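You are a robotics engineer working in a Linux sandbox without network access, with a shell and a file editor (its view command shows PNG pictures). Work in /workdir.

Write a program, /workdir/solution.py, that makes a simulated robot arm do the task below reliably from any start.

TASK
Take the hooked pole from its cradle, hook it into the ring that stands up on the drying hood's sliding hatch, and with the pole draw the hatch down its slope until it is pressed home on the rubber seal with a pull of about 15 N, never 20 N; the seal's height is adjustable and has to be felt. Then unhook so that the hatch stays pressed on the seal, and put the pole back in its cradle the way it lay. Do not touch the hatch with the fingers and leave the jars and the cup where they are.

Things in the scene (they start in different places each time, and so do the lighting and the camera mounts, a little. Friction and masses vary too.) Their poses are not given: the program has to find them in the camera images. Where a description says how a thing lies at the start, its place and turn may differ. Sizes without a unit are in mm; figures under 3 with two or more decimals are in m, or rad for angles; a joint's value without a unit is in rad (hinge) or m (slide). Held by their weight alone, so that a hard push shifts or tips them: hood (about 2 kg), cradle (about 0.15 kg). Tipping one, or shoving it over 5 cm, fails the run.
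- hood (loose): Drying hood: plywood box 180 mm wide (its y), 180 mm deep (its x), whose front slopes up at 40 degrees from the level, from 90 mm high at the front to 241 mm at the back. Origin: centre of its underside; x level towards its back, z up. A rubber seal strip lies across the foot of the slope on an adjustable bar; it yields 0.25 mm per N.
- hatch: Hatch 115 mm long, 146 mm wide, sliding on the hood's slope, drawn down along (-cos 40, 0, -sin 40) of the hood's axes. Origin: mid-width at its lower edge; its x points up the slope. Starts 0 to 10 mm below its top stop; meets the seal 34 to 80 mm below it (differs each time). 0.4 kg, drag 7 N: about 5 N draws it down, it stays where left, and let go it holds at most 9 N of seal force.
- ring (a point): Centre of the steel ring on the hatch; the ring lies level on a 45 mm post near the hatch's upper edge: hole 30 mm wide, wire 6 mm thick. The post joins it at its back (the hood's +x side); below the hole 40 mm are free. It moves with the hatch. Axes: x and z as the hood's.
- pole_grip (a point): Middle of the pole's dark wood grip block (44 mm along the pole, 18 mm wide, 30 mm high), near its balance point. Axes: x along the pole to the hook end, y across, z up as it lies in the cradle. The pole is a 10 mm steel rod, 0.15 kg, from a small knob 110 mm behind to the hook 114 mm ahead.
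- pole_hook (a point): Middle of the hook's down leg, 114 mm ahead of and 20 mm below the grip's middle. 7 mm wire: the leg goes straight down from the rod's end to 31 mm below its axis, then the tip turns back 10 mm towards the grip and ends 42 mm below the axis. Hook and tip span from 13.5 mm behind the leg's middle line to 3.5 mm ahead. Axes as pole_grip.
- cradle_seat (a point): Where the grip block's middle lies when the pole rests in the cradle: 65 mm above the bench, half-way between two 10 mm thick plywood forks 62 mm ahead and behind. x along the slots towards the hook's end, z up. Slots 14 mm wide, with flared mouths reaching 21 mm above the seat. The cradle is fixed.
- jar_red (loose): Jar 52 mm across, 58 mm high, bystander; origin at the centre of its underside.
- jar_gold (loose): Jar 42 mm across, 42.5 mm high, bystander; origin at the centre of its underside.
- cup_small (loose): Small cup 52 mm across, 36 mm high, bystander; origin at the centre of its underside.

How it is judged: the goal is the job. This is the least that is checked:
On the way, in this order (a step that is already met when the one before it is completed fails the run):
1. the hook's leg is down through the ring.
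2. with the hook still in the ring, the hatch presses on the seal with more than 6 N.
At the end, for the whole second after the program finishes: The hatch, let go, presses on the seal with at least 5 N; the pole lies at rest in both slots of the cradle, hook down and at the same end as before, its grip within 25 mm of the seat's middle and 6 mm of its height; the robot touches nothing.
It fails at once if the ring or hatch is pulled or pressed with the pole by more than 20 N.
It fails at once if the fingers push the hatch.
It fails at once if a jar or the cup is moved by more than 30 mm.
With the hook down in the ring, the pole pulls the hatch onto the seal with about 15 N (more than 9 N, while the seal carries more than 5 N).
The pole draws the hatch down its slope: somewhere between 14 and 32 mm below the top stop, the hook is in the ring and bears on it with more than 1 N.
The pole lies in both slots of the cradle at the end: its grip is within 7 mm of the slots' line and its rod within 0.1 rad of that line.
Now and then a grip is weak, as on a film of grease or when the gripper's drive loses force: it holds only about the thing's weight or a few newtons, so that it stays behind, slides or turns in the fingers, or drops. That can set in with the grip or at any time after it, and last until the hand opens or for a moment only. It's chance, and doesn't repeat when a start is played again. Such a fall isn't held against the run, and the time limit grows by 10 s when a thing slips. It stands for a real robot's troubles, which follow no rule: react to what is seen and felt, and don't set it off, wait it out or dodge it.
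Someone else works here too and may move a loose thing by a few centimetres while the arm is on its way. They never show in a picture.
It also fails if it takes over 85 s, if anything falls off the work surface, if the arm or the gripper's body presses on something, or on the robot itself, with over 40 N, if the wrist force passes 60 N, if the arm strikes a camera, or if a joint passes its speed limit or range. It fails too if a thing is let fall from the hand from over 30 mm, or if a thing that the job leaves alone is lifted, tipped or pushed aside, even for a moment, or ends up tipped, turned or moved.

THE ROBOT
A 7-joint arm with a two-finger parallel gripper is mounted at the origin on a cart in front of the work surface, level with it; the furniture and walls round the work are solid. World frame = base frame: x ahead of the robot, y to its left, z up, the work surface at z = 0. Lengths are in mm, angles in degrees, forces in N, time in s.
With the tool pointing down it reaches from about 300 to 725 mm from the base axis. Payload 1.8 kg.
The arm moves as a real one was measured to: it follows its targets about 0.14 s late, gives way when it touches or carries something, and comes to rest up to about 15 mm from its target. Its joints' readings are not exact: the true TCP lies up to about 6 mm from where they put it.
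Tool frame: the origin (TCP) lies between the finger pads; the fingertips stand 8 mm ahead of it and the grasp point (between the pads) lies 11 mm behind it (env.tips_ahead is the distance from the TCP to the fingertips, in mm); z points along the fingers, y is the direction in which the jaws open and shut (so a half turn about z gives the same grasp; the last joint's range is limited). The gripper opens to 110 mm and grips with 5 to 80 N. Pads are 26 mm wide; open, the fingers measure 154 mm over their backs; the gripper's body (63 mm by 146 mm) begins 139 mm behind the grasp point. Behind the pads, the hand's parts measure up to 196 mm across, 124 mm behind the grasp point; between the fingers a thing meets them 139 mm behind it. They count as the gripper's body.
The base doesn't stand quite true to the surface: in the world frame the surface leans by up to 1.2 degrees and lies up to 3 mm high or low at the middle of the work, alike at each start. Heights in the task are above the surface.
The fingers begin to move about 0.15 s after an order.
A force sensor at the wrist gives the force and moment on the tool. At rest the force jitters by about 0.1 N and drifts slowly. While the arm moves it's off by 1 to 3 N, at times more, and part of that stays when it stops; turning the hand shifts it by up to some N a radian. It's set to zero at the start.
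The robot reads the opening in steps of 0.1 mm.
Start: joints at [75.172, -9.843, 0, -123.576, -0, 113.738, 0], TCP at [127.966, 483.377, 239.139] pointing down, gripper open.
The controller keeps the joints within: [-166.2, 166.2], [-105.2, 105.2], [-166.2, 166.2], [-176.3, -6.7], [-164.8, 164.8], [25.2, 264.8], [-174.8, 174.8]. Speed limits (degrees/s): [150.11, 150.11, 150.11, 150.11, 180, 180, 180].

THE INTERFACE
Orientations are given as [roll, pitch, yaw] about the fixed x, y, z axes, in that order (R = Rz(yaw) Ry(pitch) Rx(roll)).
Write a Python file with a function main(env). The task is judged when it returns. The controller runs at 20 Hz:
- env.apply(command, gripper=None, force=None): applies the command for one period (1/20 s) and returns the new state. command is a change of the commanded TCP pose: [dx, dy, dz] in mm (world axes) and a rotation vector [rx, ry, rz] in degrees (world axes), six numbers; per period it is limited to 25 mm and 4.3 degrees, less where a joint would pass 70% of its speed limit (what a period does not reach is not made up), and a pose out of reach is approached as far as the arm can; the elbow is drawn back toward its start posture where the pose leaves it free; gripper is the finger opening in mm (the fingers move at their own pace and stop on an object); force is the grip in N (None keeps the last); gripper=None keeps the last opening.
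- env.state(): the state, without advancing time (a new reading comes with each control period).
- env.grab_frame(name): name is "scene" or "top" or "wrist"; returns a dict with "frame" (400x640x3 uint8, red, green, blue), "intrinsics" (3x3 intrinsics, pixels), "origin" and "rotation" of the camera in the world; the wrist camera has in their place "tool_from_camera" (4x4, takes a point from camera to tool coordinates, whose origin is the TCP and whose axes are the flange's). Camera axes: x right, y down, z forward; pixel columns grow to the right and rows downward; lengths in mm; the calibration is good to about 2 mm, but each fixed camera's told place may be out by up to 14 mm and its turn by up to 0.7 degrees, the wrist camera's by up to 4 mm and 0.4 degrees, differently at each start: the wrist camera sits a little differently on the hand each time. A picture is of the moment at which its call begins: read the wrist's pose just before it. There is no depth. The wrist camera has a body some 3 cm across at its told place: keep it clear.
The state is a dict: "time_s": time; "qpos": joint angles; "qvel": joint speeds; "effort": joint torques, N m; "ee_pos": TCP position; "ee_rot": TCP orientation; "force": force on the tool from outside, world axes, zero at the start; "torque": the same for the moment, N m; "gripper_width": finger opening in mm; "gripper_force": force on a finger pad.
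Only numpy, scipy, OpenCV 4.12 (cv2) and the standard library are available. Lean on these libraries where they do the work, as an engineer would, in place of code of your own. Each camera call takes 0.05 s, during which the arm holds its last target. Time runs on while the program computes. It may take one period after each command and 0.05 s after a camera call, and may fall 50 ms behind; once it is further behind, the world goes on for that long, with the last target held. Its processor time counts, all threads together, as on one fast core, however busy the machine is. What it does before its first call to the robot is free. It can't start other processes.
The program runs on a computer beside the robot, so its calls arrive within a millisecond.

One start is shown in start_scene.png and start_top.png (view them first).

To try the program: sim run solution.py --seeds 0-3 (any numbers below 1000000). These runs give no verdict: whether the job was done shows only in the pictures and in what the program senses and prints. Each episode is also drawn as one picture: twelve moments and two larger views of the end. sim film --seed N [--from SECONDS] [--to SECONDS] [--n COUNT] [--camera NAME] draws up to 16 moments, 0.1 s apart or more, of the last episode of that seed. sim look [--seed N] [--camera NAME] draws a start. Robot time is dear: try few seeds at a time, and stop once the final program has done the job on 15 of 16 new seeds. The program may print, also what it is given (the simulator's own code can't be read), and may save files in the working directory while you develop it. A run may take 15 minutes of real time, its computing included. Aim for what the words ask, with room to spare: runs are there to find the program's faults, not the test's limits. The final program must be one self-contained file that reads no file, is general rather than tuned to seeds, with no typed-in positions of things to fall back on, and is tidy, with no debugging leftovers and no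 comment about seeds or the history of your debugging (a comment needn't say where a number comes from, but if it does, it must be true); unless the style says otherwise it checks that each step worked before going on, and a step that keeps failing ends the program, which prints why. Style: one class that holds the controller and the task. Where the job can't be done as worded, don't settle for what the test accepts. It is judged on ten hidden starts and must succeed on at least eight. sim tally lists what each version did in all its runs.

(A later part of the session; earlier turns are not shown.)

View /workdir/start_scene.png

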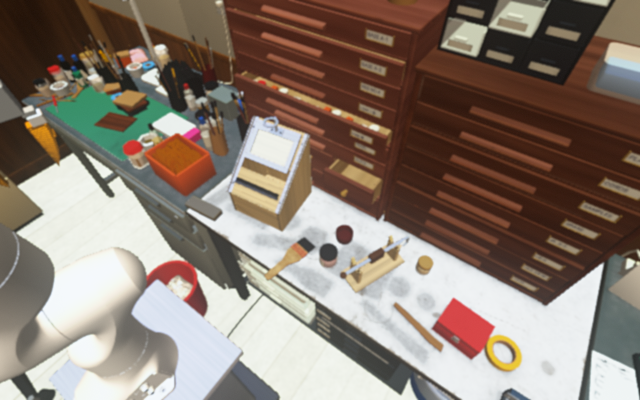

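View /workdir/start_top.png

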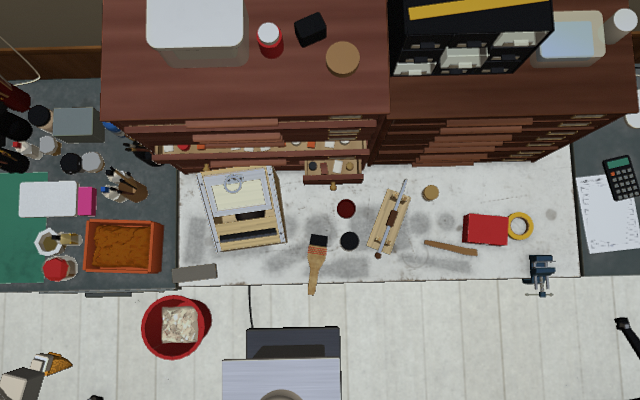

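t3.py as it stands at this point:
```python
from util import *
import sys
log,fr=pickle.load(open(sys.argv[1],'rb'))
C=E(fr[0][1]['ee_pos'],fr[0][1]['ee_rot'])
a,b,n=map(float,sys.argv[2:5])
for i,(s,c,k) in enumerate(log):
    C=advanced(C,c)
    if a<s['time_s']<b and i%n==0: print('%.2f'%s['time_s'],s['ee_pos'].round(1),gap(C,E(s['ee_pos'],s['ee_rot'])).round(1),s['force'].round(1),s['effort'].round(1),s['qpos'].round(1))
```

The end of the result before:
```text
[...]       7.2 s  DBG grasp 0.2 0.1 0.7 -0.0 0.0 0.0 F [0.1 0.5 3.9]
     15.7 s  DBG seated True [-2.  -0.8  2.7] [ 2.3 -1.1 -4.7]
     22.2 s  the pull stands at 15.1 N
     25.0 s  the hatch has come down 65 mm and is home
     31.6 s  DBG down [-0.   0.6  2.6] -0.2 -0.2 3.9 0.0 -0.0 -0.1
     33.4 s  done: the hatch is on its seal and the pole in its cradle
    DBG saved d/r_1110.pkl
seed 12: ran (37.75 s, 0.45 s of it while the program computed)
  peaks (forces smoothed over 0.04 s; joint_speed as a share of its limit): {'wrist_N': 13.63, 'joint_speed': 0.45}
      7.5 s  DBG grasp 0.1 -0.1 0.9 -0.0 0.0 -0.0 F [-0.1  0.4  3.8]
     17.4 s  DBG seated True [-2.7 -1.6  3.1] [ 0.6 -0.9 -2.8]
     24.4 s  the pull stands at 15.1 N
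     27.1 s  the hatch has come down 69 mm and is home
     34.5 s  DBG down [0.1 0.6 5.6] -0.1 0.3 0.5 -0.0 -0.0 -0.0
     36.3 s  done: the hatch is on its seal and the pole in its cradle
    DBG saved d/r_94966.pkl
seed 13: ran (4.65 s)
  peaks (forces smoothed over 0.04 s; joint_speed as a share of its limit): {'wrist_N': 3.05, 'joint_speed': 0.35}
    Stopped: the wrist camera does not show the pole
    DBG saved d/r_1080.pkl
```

```bash
cd /workdir; awk '/^seed (7|8|13): /{p=1} /^seed (9|6|10): /{p=0} p' o.txt | cut -c1-120 | head -120; python3 t3.py d/r_98665.pkl 16 34 12 | cut -c1-250;  python3 t3.py d/r_99473.pkl 16 34 14 | cut -c1-250
```

```bash
cd /workdir; cat > fr.py <<'E'
import pickle,sys,cv2,numpy as np
log,fr=pickle.load(open(sys.argv[1],'rb'));ims=[]
for t in map(float,sys.argv[2:]):
    n,s,f=min(fr,key=lambda x:abs(x[1]['time_s']-t));im=f['frame'][...,::-1].copy();cv2.putText(im,'%.1f'%s['time_s'],(5,20),0,.7,(0,255,255),2);ims.append(im)
ims+=[ims[0]*0]*(-len(ims)%3)
cv2.imwrite('m.png',np.vstack([np.hstack(ims[i:i+3]) for i in range(0,len(ims),3)]))
E
python3 fr.py d/r_1080.pkl 0.05 3.6; mv m.png a.png; python3 fr.py d/r_98665.pkl 14.5 22 33;mv m.png b.png; python3 fr.py d/r_99473.pkl 14 22 33; python3 -c "
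import cv2,numpy as np
cv2.imwrite('m.png',np.vstack([cv2.imread(f) for f in ('a.png','b.png','m.png')]))"
```

View /workdir/m.png

```text
seed 7: ran (35.65 s, 0.95 s of it while the program computed)
  peaks (forces smoothed over 0.04 s; joint_speed as a share of its limit): {'wrist_N': 12.91, 'joint_speed': 0.42}
  printed:
      0.0 s  DBG mount -0.5 -0.1 -1.8 -0.0 0.0 0.0 0.96
      0.1 s  DBG top ring 582.0 102.4 284.4 6.4 0.4 -0.1 0.78
      0.1 s  DBG pole top 450.8 -364.6 65.0 -13.3 0.0 0.1 0.97
      3.6 s  DBG pole wrist 448.8 -359.8 62.1 -13.1 -0.1 0.6 0.97
      3.6 s  DBG seat 451.5 -360.3 61.8 -13.2 -0.2 0.1 0.93
      3.6 s  DBG lying -2.8 -0.1 0.0 0.1 -0.1 0.6
      5.4 s  DBG pole2 449.3 -359.9 63.0 -13.1 0.2 0.5 0.91
      7.5 s  DBG grasp 0.0 0.3 1.2 0.0 0.0 -0.0 F [-0.6  0.5  2.9]
      7.5 s  DBG grasp2 -5.7 0.1 11.1 0.2 10.3 0.0
      8.8 s  DBG top ring 581.7 102.5 284.2 6.4 0.5 -0.1 0.78
     11.7 s  DBG ring 586.3 106.9 280.6 6.4 -1.1 0.5 0.91
     14.4 s  DBG ring 582.1 107.5 285.6 5.9 0.6 -0.4 0.89
     16.1 s  DBG in [-0.1  0.9  0.1] [-7.2  1.8  8. ]
     17.2 s  DBG seated True [-1.1 -0.4  2.3] [ 0.7  0.2 -3.1]
     17.7 s  DBG F [ 1.7 -1.3  4.7] [ 0.3 -0.6 -5.9] q4 -156
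     17.8 s  DBG held 1.6 0.1 1.6 0.1 -1.7 0.0 2.6 0.81 w 14.7 g 80
     18.9 s  DBG F [5.8 0.  2.9] [-5.4 -0.4 -6.5] q4 -159
     20.1 s  DBG F [5.2 0.6 2.3] [-5.3 -0.5 -6.6] q4 -163
     21.3 s  DBG F [11.8 -0.6  2.4] [-6.7 -0.5 -5. ] q4 -165
     22.5 s  DBG F [13.1 -0.3  4.2] [-6.9 -0.7 -4.8] q4 -165
     23.7 s  DBG F [13.1 -0.2  3.4] [-8.8 -1.  -2.5] q4 -166
     24.9 s  DBG F [13.4 -0.2  3.2] [-11.3  -1.3   0.6] q4 -167
     26.1 s  DBG F [12.6 -0.6  3.2] [-14.3  -1.8   4. ] q4 -168
     27.3 s  DBG F [13.  -0.3  3.5] [-16.6  -2.1   6.8] q4 -169
     28.5 s  DBG F [12.9 -0.3  3.7] [-19.1  -2.6   9.9] q4 -169
     29.7 s  DBG F [14.   0.   2.4] [-20.8  -2.7  11.9] q4 -170
     30.0 s  the pull stands at 14.3 N
     30.9 s  DBG released [ 1.5 -0.1  0.6] [-21.8  -4.4  14.4]
     31.0 s  DBG ring 530.6 100.6 237.2 5.4 0.1 1.3 0.57
     31.0 s  DBG ring 503.2 96.3 244.7 4.5 0.5 0.2 0.55
     32.2 s  DBG blocked [-4.5 -0.5  3.7]
     32.6 s  DBG ring 529.4 100.4 237.8 5.3 0.4 1.2 0.52
     32.8 s  DBG blocked [-5.1 -0.6  3.7]
     33.2 s  DBG ring 529.5 100.6 237.7 5.2 0.4 1.1 0.50
     33.3 s  DBG blocked [-4.9 -0.7  3.8]
     33.7 s  DBG ring 529.4 100.5 237.8 5.2 0.4 1.2 0.52
     33.8 s  DBG blocked [-4.9 -0.6  3.8]
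     34.2 s  DBG ring 529.7 100.7 237.6 5.2 0.3 1.1 0.50
    Stopped: the hook does not come out of the ring
    DBG saved d/r_98665.pkl
seed 8: ran (37.86 s, 1.41 s of it while the program computed)
  peaks (forces smoothed over 0.04 s; joint_speed as a share of its limit): {'wrist_N': 12.51, 'joint_speed': 0.44}
  printed:
      0.0 s  DBG mount -1.6 -0.5 -1.8 0.0 -0.0 -0.0 0.91
      0.1 s  DBG top ring 581.5 102.7 284.8 11.1 -0.2 -0.3 0.85
      0.1 s  DBG pole top 470.6 -349.7 65.0 3.8 0.0 0.1 0.88
      3.6 s  DBG pole wrist 472.7 -337.9 62.5 3.9 0.2 0.4 0.97
      3.6 s  DBG seat 476.0 -337.8 62.0 3.9 -0.0 0.0 0.99
      3.6 s  DBG lying -3.3 0.0 0.0 -0.0 0.2 0.4
      5.5 s  DBG pole2 472.9 -337.7 63.2 4.0 0.4 0.2 0.93
      7.5 s  DBG grasp -0.0 0.4 1.0 -0.0 -0.0 -0.0 F [-1.4  0.8  3.7]
      7.5 s  DBG grasp2 -5.7 -0.0 11.1 -0.0 10.5 -0.1
      8.8 s  DBG top ring 581.9 102.0 284.6 11.1 -0.3 -0.1 0.87
     11.6 s  DBG ring 579.9 114.3 282.4 11.2 -0.1 0.1 0.90
     13.1 s  DBG ring 580.3 114.1 282.7 11.5 -0.5 0.6 0.93
     15.2 s  DBG in [-0.2  1.2 -0.2] [-7.  2.  8.]
     16.0 s  DBG seated True [-2.1  0.1  1.3] [-2.   1.3  1.6]
     16.5 s  DBG F [1.5 0.1 5.4] [-2.4 -1.2 -1.4] q4 -157
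     17.7 s  DBG F [4.7 0.4 1.9] [-8.3 -0.4 -3. ] q4 -160
     18.9 s  DBG F [5.  0.3 1.4] [-8.1 -0.3 -3.3] q4 -164
     20.1 s  DBG F [10.9  0.6  2.5] [-9.6  0.  -1.5] q4 -167
     21.3 s  DBG F [13.1 -0.5  3.8] [-10.6  -0.   -0.3] q4 -167
     22.5 s  DBG F [12.8  0.1  3.2] [-12.8  -0.1   2.3] q4 -167
     23.7 s  DBG F [12.7  0.1  3.7] [-15.6  -0.3   5.6] q4 -168
     24.9 s  DBG F [13.3  0.   3.8] [-18.4  -0.5   9. ] q4 -169
     26.1 s  DBG F [12.9  0.   3.8] [-21.1  -0.5  12.2] q4 -170
     27.3 s  DBG F [12.8 -0.1  3.4] [-23.9  -0.6  15.5] q4 -171
     28.5 s  DBG F [12.8 -0.   3.5] [-26.7  -0.6  18.9] q4 -172
     29.7 s  DBG F [12.4 -1.7  4.3] [-29.7   1.9  22.5] q4 -173
     30.9 s  DBG F [12.3 -0.5  3.4] [-32.9   1.1  26.3] q4 -173
     32.4 s  DBG released [ 1.4 -0.3  1.1] [-34.3  -0.6  29.3]
     32.5 s  DBG ring 509.3 98.6 217.3 9.6 0.3 -0.9 0.53
     32.5 s  DBG ring 507.0 97.0 218.9 10.1 0.2 -0.7 0.50
     33.7 s  DBG blocked [-6.2 -1.3  3.1]
     34.1 s  DBG ring 510.2 99.0 216.5 9.7 -0.4 -1.0 0.52
     34.1 s  DBG out True [-5.7 -1.2  4.1] 0.0
     34.1 s  the hatch has come down 95 mm
     35.0 s  DBG ring 510.8 98.1 217.0 9.5 -0.4 -1.1 0.54
     35.0 s  the hatch has come down 95 mm
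     35.8 s  DBG ring 510.7 97.9 217.0 9.8 -0.3 -0.9 0.52
     35.8 s  the hatch has come down 95 mm
    Stopped: the hatch could not be hooked and pressed home in three tries
    DBG saved d/r_99473.pkl
seed 13: ran (4.65 s)
  peaks (forces smoothed over 0.04 s; joint_speed as a share of its limit): {'wrist_N': 3.05, 'joint_speed': 0.35}
  printed:
      0.0 s  DBG mount -0.2 3.0 -2.6 0.0 -0.0 -0.0 0.91
      0.1 s  DBG top ring 607.3 155.0 283.9 6.0 0.1 -0.1 0.85
      0.1 s  DBG pole top 489.1 -234.7 65.0 -23.0 0.0 0.2 0.98
      3.3 s  DBG pole wrist 626.7 -14.9 71.4 77.1 0.9 -1.3 0.18
    Stopped: the wrist camera does not show the pole
    DBG saved d/r_1080.pkl
seed 6 drawn, picture: /workdir/pics/film_22_6.png
seed 7 drawn, picture: /workdir/pics/film_22_7.png
seed 8 drawn, picture: /workdir/pics/film_22_8.png
seed 9 drawn, picture: /workdir/pics/film_22_9.png
seed 10 drawn, picture: /workdir/pics/film_22_10.png
seed 11 drawn, picture: /workdir/pics/film_22_11.png
seed 12 drawn, picture: /workdir/pics/film_22_12.png
seed 13 drawn, picture: /workdir/pics/film_22_13.png
8 run
16.58 [484.6  96.  230.7] [ 6.6  6.3  2.6  0.3 -0.9 -0.5] [-0.4 -0.9 -1. ] [  1.4 -13.7  -2.   26.3  -0.2   4.5   0.4] [   5.   -32.4    7.8 -156.1    2.5  149.8    4.9]
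17.18 [489.2  98.2 223.6] [ 9.8  0.1  2.8  0.3 -0.5 -0.6] [-1.2  0.2  0.3] [  0.3 -13.9  -3.2  26.6  -0.1   4.4   0.4] [   5.7  -30.7    7.2 -156.1    1.5  151.5    5.7]
17.88 [489.4  97.  220.1] [-12.1   0.6  -6.2  -0.1   0.2  -0.2] [-1.9 -1.1  3.9] [  1.3 -14.7  -1.9  22.4  -0.2   3.3   0.3] [   6.4  -30.5    6.3 -156.6    0.7  152.3    6.2]
18.58 [480.1  96.  216.2] [-17.5  -1.8 -10.5  -0.2   0.9  -0.5] [ 1.7 -0.2  3.7] [  1.1 -13.3  -2.2  21.2  -0.1   2.5   0.3] [   7.1  -32.     5.8 -158.4    0.2  152.5    6.7]
19.28 [469.6  94.9 208.6] [-18.6  -2.4 -12.4  -0.1   0.7  -0.6] [ 2.6 -0.2  3.2] [  1.  -12.5  -2.1  20.6  -0.1   2.6   0.4] [   7.7  -33.4    5.4 -160.4   -0.2  153.     7.2]
20.03 [458.6  93.7 198.6] [-15.4  -2.2  -6.5  -0.1   0.7  -0.6] [1.9 0.2 3. ] [  0.8 -12.1  -2.3  21.7  -0.1   2.7   0.4] [   8.3  -34.8    5.1 -163.    -0.6  154.1    7.7]
20.73 [453.3  93.2 195.6] [-27.1  -3.6 -21.2  -0.4   2.5  -0.6] [6.  0.3 5.6] [ 1.2 -9.3 -1.9 17.8 -0.1  1.1  0.4] [   8.7  -36.     4.9 -164.7   -0.9  155.2    8.2]
21.48 [451.4  93.1 194. ] [-35.8  -5.4 -29.5  -0.9   4.4  -0.6] [6.6 0.6 8.3] [ 1.4 -7.9 -1.7 16.   0.  -0.3  0.3] [   9.   -36.2    4.6 -165.1   -1.3  155.4    8.5]
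22.18 [449.5  92.7 193.6] [-37.7  -6.1 -32.1  -1.1   5.2  -0.7] [7.6 0.6 9.1] [ 1.3 -6.9 -1.8 15.6 -0.  -1.   0.4] [   9.2  -36.5    4.3 -165.2   -1.6  154.9    8.6]
22.88 [447.1  92.3 193.8] [-38.3  -6.7 -31.9  -1.    5.   -0.7] [7.4 0.8 9.3] [ 1.2 -7.  -1.8 15.4  0.  -0.9  0.4] [   9.4  -36.8    4.1 -165.2   -1.8  154.2    8.8]
23.63 [444.7  91.9 193.9] [-39.3  -6.7 -33.4  -1.    4.9  -0.7] [7.1 0.5 9.4] [ 1.2 -6.5 -1.8 15.2 -0.  -0.9  0.4] [   9.6  -37.4    3.9 -165.5   -2.   153.9    9. ]
24.33 [441.1  91.3 193.7] [-39.3  -6.9 -33.2  -1.    5.   -0.7] [7.1 0.6 9.5] [ 1.2 -6.2 -1.7 15.1  0.  -1.   0.4] [   9.8  -38.3    3.7 -166.1   -2.1  153.7    9.1]
25.08 [437.   90.6 193.7] [-38.7  -6.6 -32.9  -1.    4.9  -0.7] [7.3 0.4 9.3] [ 1.3 -5.8 -1.7 15.3 -0.  -0.9  0.4] [  10.1  -39.3    3.5 -166.7   -2.3  153.3    9.2]
25.78 [433.   90.  193.8] [-38.2  -6.6 -32.1  -1.    4.8  -0.7] [7.2 0.8 9.2] [ 1.2 -5.5 -1.7 15.6  0.  -0.8  0.4] [  10.2  -40.3    3.4 -167.3   -2.3  152.8    9.3]
26.48 [429.2  89.4 193.6] [-38.3  -6.4 -32.7  -1.    4.9  -0.7] [7.4 0.7 9.2] [ 1.3 -4.9 -1.7 15.5  0.1 -1.   0.4] [  10.4  -41.2    3.3 -167.9   -2.4  152.5    9.4]
27.23 [425.6  88.8 193.5] [-38.   -6.4 -33.1  -1.    4.9  -0.7] [7.8 0.5 9.3] [ 1.2 -4.4 -1.7 15.5  0.1 -0.9  0.3] [  10.6  -42.2    3.2 -168.5   -2.5  152.2    9.5]
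27.93 [422.2  88.2 193.5] [-38.1  -6.6 -33.2  -1.    4.9  -0.7] [7.6 0.1 9.1] [ 1.2 -4.  -1.7 15.6  0.1 -0.9  0.5] [  10.7  -43.     3.1 -169.    -2.5  151.8    9.5]
28.68 [418.1  87.5 193.5] [-37.6  -6.2 -33.   -0.9   4.8  -0.7] [7.1 0.9 8.8] [ 1.2 -3.5 -1.7 15.7  0.  -0.9  0.4] [  10.8  -44.1    3.1 -169.6   -2.5  151.3    9.6]
29.38 [415.5  87.1 193.8] [-38.3  -6.3 -34.4  -1.    5.1  -0.7] [8.6 0.9 9.1] [ 1.3 -3.1 -1.7 15.5  0.1 -1.1  0.4] [  10.9  -44.9    3.  -170.1   -2.6  151.     9.7]
30.08 [415.3  87.  193.8] [-36.9  -6.3 -31.6  -1.    5.2  -0.7] [8.9 1.  9. ] [ 1.3 -3.2 -1.8 16.   0.1 -1.2  0.4] [  11.   -45.     2.9 -170.1   -2.6  151.     9.7]
30.68 [412.8  85.6 197.7] [-1.2  0.4 -5.2 -0.4  1.7 -0.2] [1.4 1.1 1.6] [ 0.8 -4.3 -1.9 24.7 -0.1  2.5  0.1] [  11.1  -45.2    2.6 -168.9   -2.8  148.5    9.7]
31.82 [415.4  85.9 197.9] [15.2  6.9  2.7  0.1 -0.4  0. ] [-0.7 -0.  -1.4] [ 0.9 -5.6 -1.4 27.4 -0.1  4.5  0.2] [  11.2  -44.6    2.5 -168.5   -2.9  148.7    9.7]
32.42 [429.3  91.2 201.5] [ 7.5  3.9  2.6 -0.1 -0.  -0.1] [-5.4 -0.6  2.1] [ 0.8 -7.2 -1.4 26.8 -0.1  4.1  0.2] [  11.2  -41.8    2.6 -166.9   -3.1  150.7    9.9]
33.27 [429.3  91.2 201.5] [ 7.8  4.1  2.5 -0.1 -0.  -0.2] [-5.2 -0.7  2.1] [ 0.8 -7.1 -1.3 26.8 -0.1  4.1  0.2] [  11.2  -41.8    2.6 -166.9   -3.1  150.7    9.9]
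33.98 [429.3  91.2 201.5] [ 7.6  4.1  2.5 -0.1  0.  -0.2] [-5.3 -0.7  1.8] [ 0.8 -7.1 -1.3 26.8 -0.1  4.1  0.2] [  11.2  -41.8    2.6 -166.9   -3.1  150.7    9.9]
16.38 [487.7  94.4 223.4] [-7.5  1.9 -7.7 -0.2  0.3  0.1] [-2.1 -0.6  3.2] [  1.4 -13.3  -1.7  23.   -0.3   3.5   0.2] [   5.5  -31.3    5.8 -156.8    6.7  151.8   -5.4]
17.23 [477.4  92.7 217.5] [-16.3  -1.7  -9.4  -0.2   0.8  -0.4] [1.8 1.  3.5] [  1.  -13.3  -2.   21.7  -0.3   2.8   0.3] [   6.6  -32.9    4.8 -158.7    5.9  152.    -4.9]
18.03 [466.1  90.6 208.1] [-16.7  -1.6  -9.4  -0.1   0.5  -0.4] [2.4 1.4 2.9] [  0.9 -12.4  -1.9  21.3  -0.3   2.8   0.4] [   7.2  -34.3    4.3 -161.2    5.5  152.9   -4.6]
18.88 [454.4  88.2 197.9] [-15.9  -1.5  -9.4  -0.    0.5  -0.5] [2.7 1.4 2.6] [  0.9 -11.3  -1.9  21.1  -0.2   2.8   0.4] [   7.7  -35.9    3.9 -163.9    5.4  154.    -4.5]
19.73 [447.2  87.  192.4] [-26.9  -3.5 -20.6  -0.2   2.7  -0.6] [5.8 2.7 5.4] [ 0.8 -8.7 -1.9 18.  -0.1  1.   0.4] [   8.   -37.4    3.7 -166.2    5.4  155.4   -4.4]
20.58 [444.4  86.5 191.3] [-37.2  -4.6 -31.4  -0.6   4.9  -0.4] [6.9 2.  8.4] [ 0.9 -6.6 -1.7 15.7 -0.1 -0.7  0.4] [   8.1  -38.     3.7 -166.8    5.4  155.5   -4.4]
21.43 [441.1  86.  191.5] [-38.7  -5.5 -33.1  -1.    5.4  -0.2] [7.3 2.  9.5] [ 0.9 -5.8 -1.6 15.5 -0.3 -1.2  0.3] [   8.1  -38.5    3.6 -166.8    5.4  154.5   -4.4]
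22.23 [437.9  85.2 191.8] [-40.1  -6.6 -34.   -1.    5.1  -0.2] [6.7 2.  9.5] [ 0.7 -5.6 -1.7 15.  -0.3 -1.1  0.3] [   8.1  -39.2    3.6 -167.1    5.3  153.8   -4.4]
23.08 [433.2  84.  191.7] [-40.   -5.8 -34.2  -0.9   5.2  -0.1] [7.  2.1 9.7] [ 0.9 -5.1 -1.7 15.1 -0.2 -1.1  0.2] [   8.1  -40.5    3.6 -167.8    5.3  153.4   -4.4]
23.93 [428.   82.9 191.7] [-39.4  -5.3 -34.2  -0.9   5.1   0. ] [7.3 2.  9.4] [ 1.  -4.4 -1.7 15.3 -0.3 -1.   0.2] [   8.1  -41.8    3.5 -168.6    5.3  152.8   -4.4]
24.78 [423.3  81.8 191.6] [-39.1  -5.2 -34.3  -1.    5.1   0.2] [6.9 1.5 9.1] [ 1.  -3.8 -1.7 15.4 -0.3 -1.   0.1] [   8.2  -43.     3.5 -169.3    5.3  152.3   -4.4]
25.63 [418.7  80.8 191.5] [-38.7  -5.1 -34.4  -1.    5.1   0.3] [7.4 2.  9.4] [ 1.  -3.2 -1.6 15.4 -0.3 -1.   0. ] [   8.2  -44.3    3.4 -170.1    5.3  151.8   -4.4]
26.43 [414.2  79.8 191.5] [-38.5  -5.  -34.3  -1.    5.    0.4] [7.6 2.2 9.1] [ 1.  -2.8 -1.7 15.6 -0.3 -1.  -0. ] [   8.3  -45.5    3.3 -170.7    5.3  151.2   -4.4]
27.28 [409.7  78.9 191.4] [-38.3  -4.9 -34.4  -1.    5.    0.6] [7.4 2.  9.2] [ 1.1 -2.2 -1.6 15.7 -0.2 -1.1 -0.1] [   8.3  -46.8    3.3 -171.4    5.3  150.6   -4.4]
28.13 [405.   77.9 191.3] [-38.1  -4.6 -34.7  -1.    5.1   0.7] [7.  2.  9.3] [ 1.  -1.6 -1.6 15.7 -0.  -1.  -0.2] [   8.3  -48.1    3.3 -172.1    5.3  150.    -4.4]
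28.98 [399.1  78.9 191.2] [-36.2 -12.3 -34.7  -2.2   4.9   0.3] [7.5 2.  9.5] [-0.7 -0.9 -0.7 15.9  1.2 -1.1 -0.3] [   6.7  -49.8    5.8 -172.9    9.4  149.    -7.2]
29.83 [393.9  76.7 190.9] [-35.1  -7.9 -34.1  -1.    5.   -0.4] [6.6 2.1 9.8] [-0.6  0.5 -3.1 16.   1.  -0.9 -0. ] [  -1.   -52.3   16.  -173.    22.9  146.3  -16.4]
30.63 [388.5  76.7 190.8] [-32.3 -13.2 -33.3  -1.    4.6   0.5] [7.2 1.5 9.1] [-1.4  1.7 -4.2 15.5  0.9 -0.9 -0.6] [  -6.1  -55.2   22.7 -173.1   31.7  143.1  -21.5]
31.48 [383.6  75.2 190.6] [-32.1 -11.2 -33.7  -0.8   4.7   0.3] [7.6 1.2 8.7] [-1.   3.3 -5.4 15.   0.9 -0.8 -0.4] [ -10.9  -58.4   28.2 -173.1   38.9  139.5  -26.5]
32.23 [381.7  73.4 193.1] [ 0.1 -0.  -5.8  0.2  2.   0.4] [1.2 1.2 1.6] [-1.   3.1 -7.8 23.1  0.7  2.6 -0.4] [ -13.8  -59.5   30.1 -172.    40.6  136.6  -28.2]
33.44 [386.7  74.5 194.4] [18.   2.8  7.4  0.2 -0.6  0.3] [-1.   0.9 -2.3] [-1.   1.  -8.2 25.9  1.3  4.4 -0.3] [ -14.5  -57.8   30.2 -170.9   40.6  136.9  -28.6]
```

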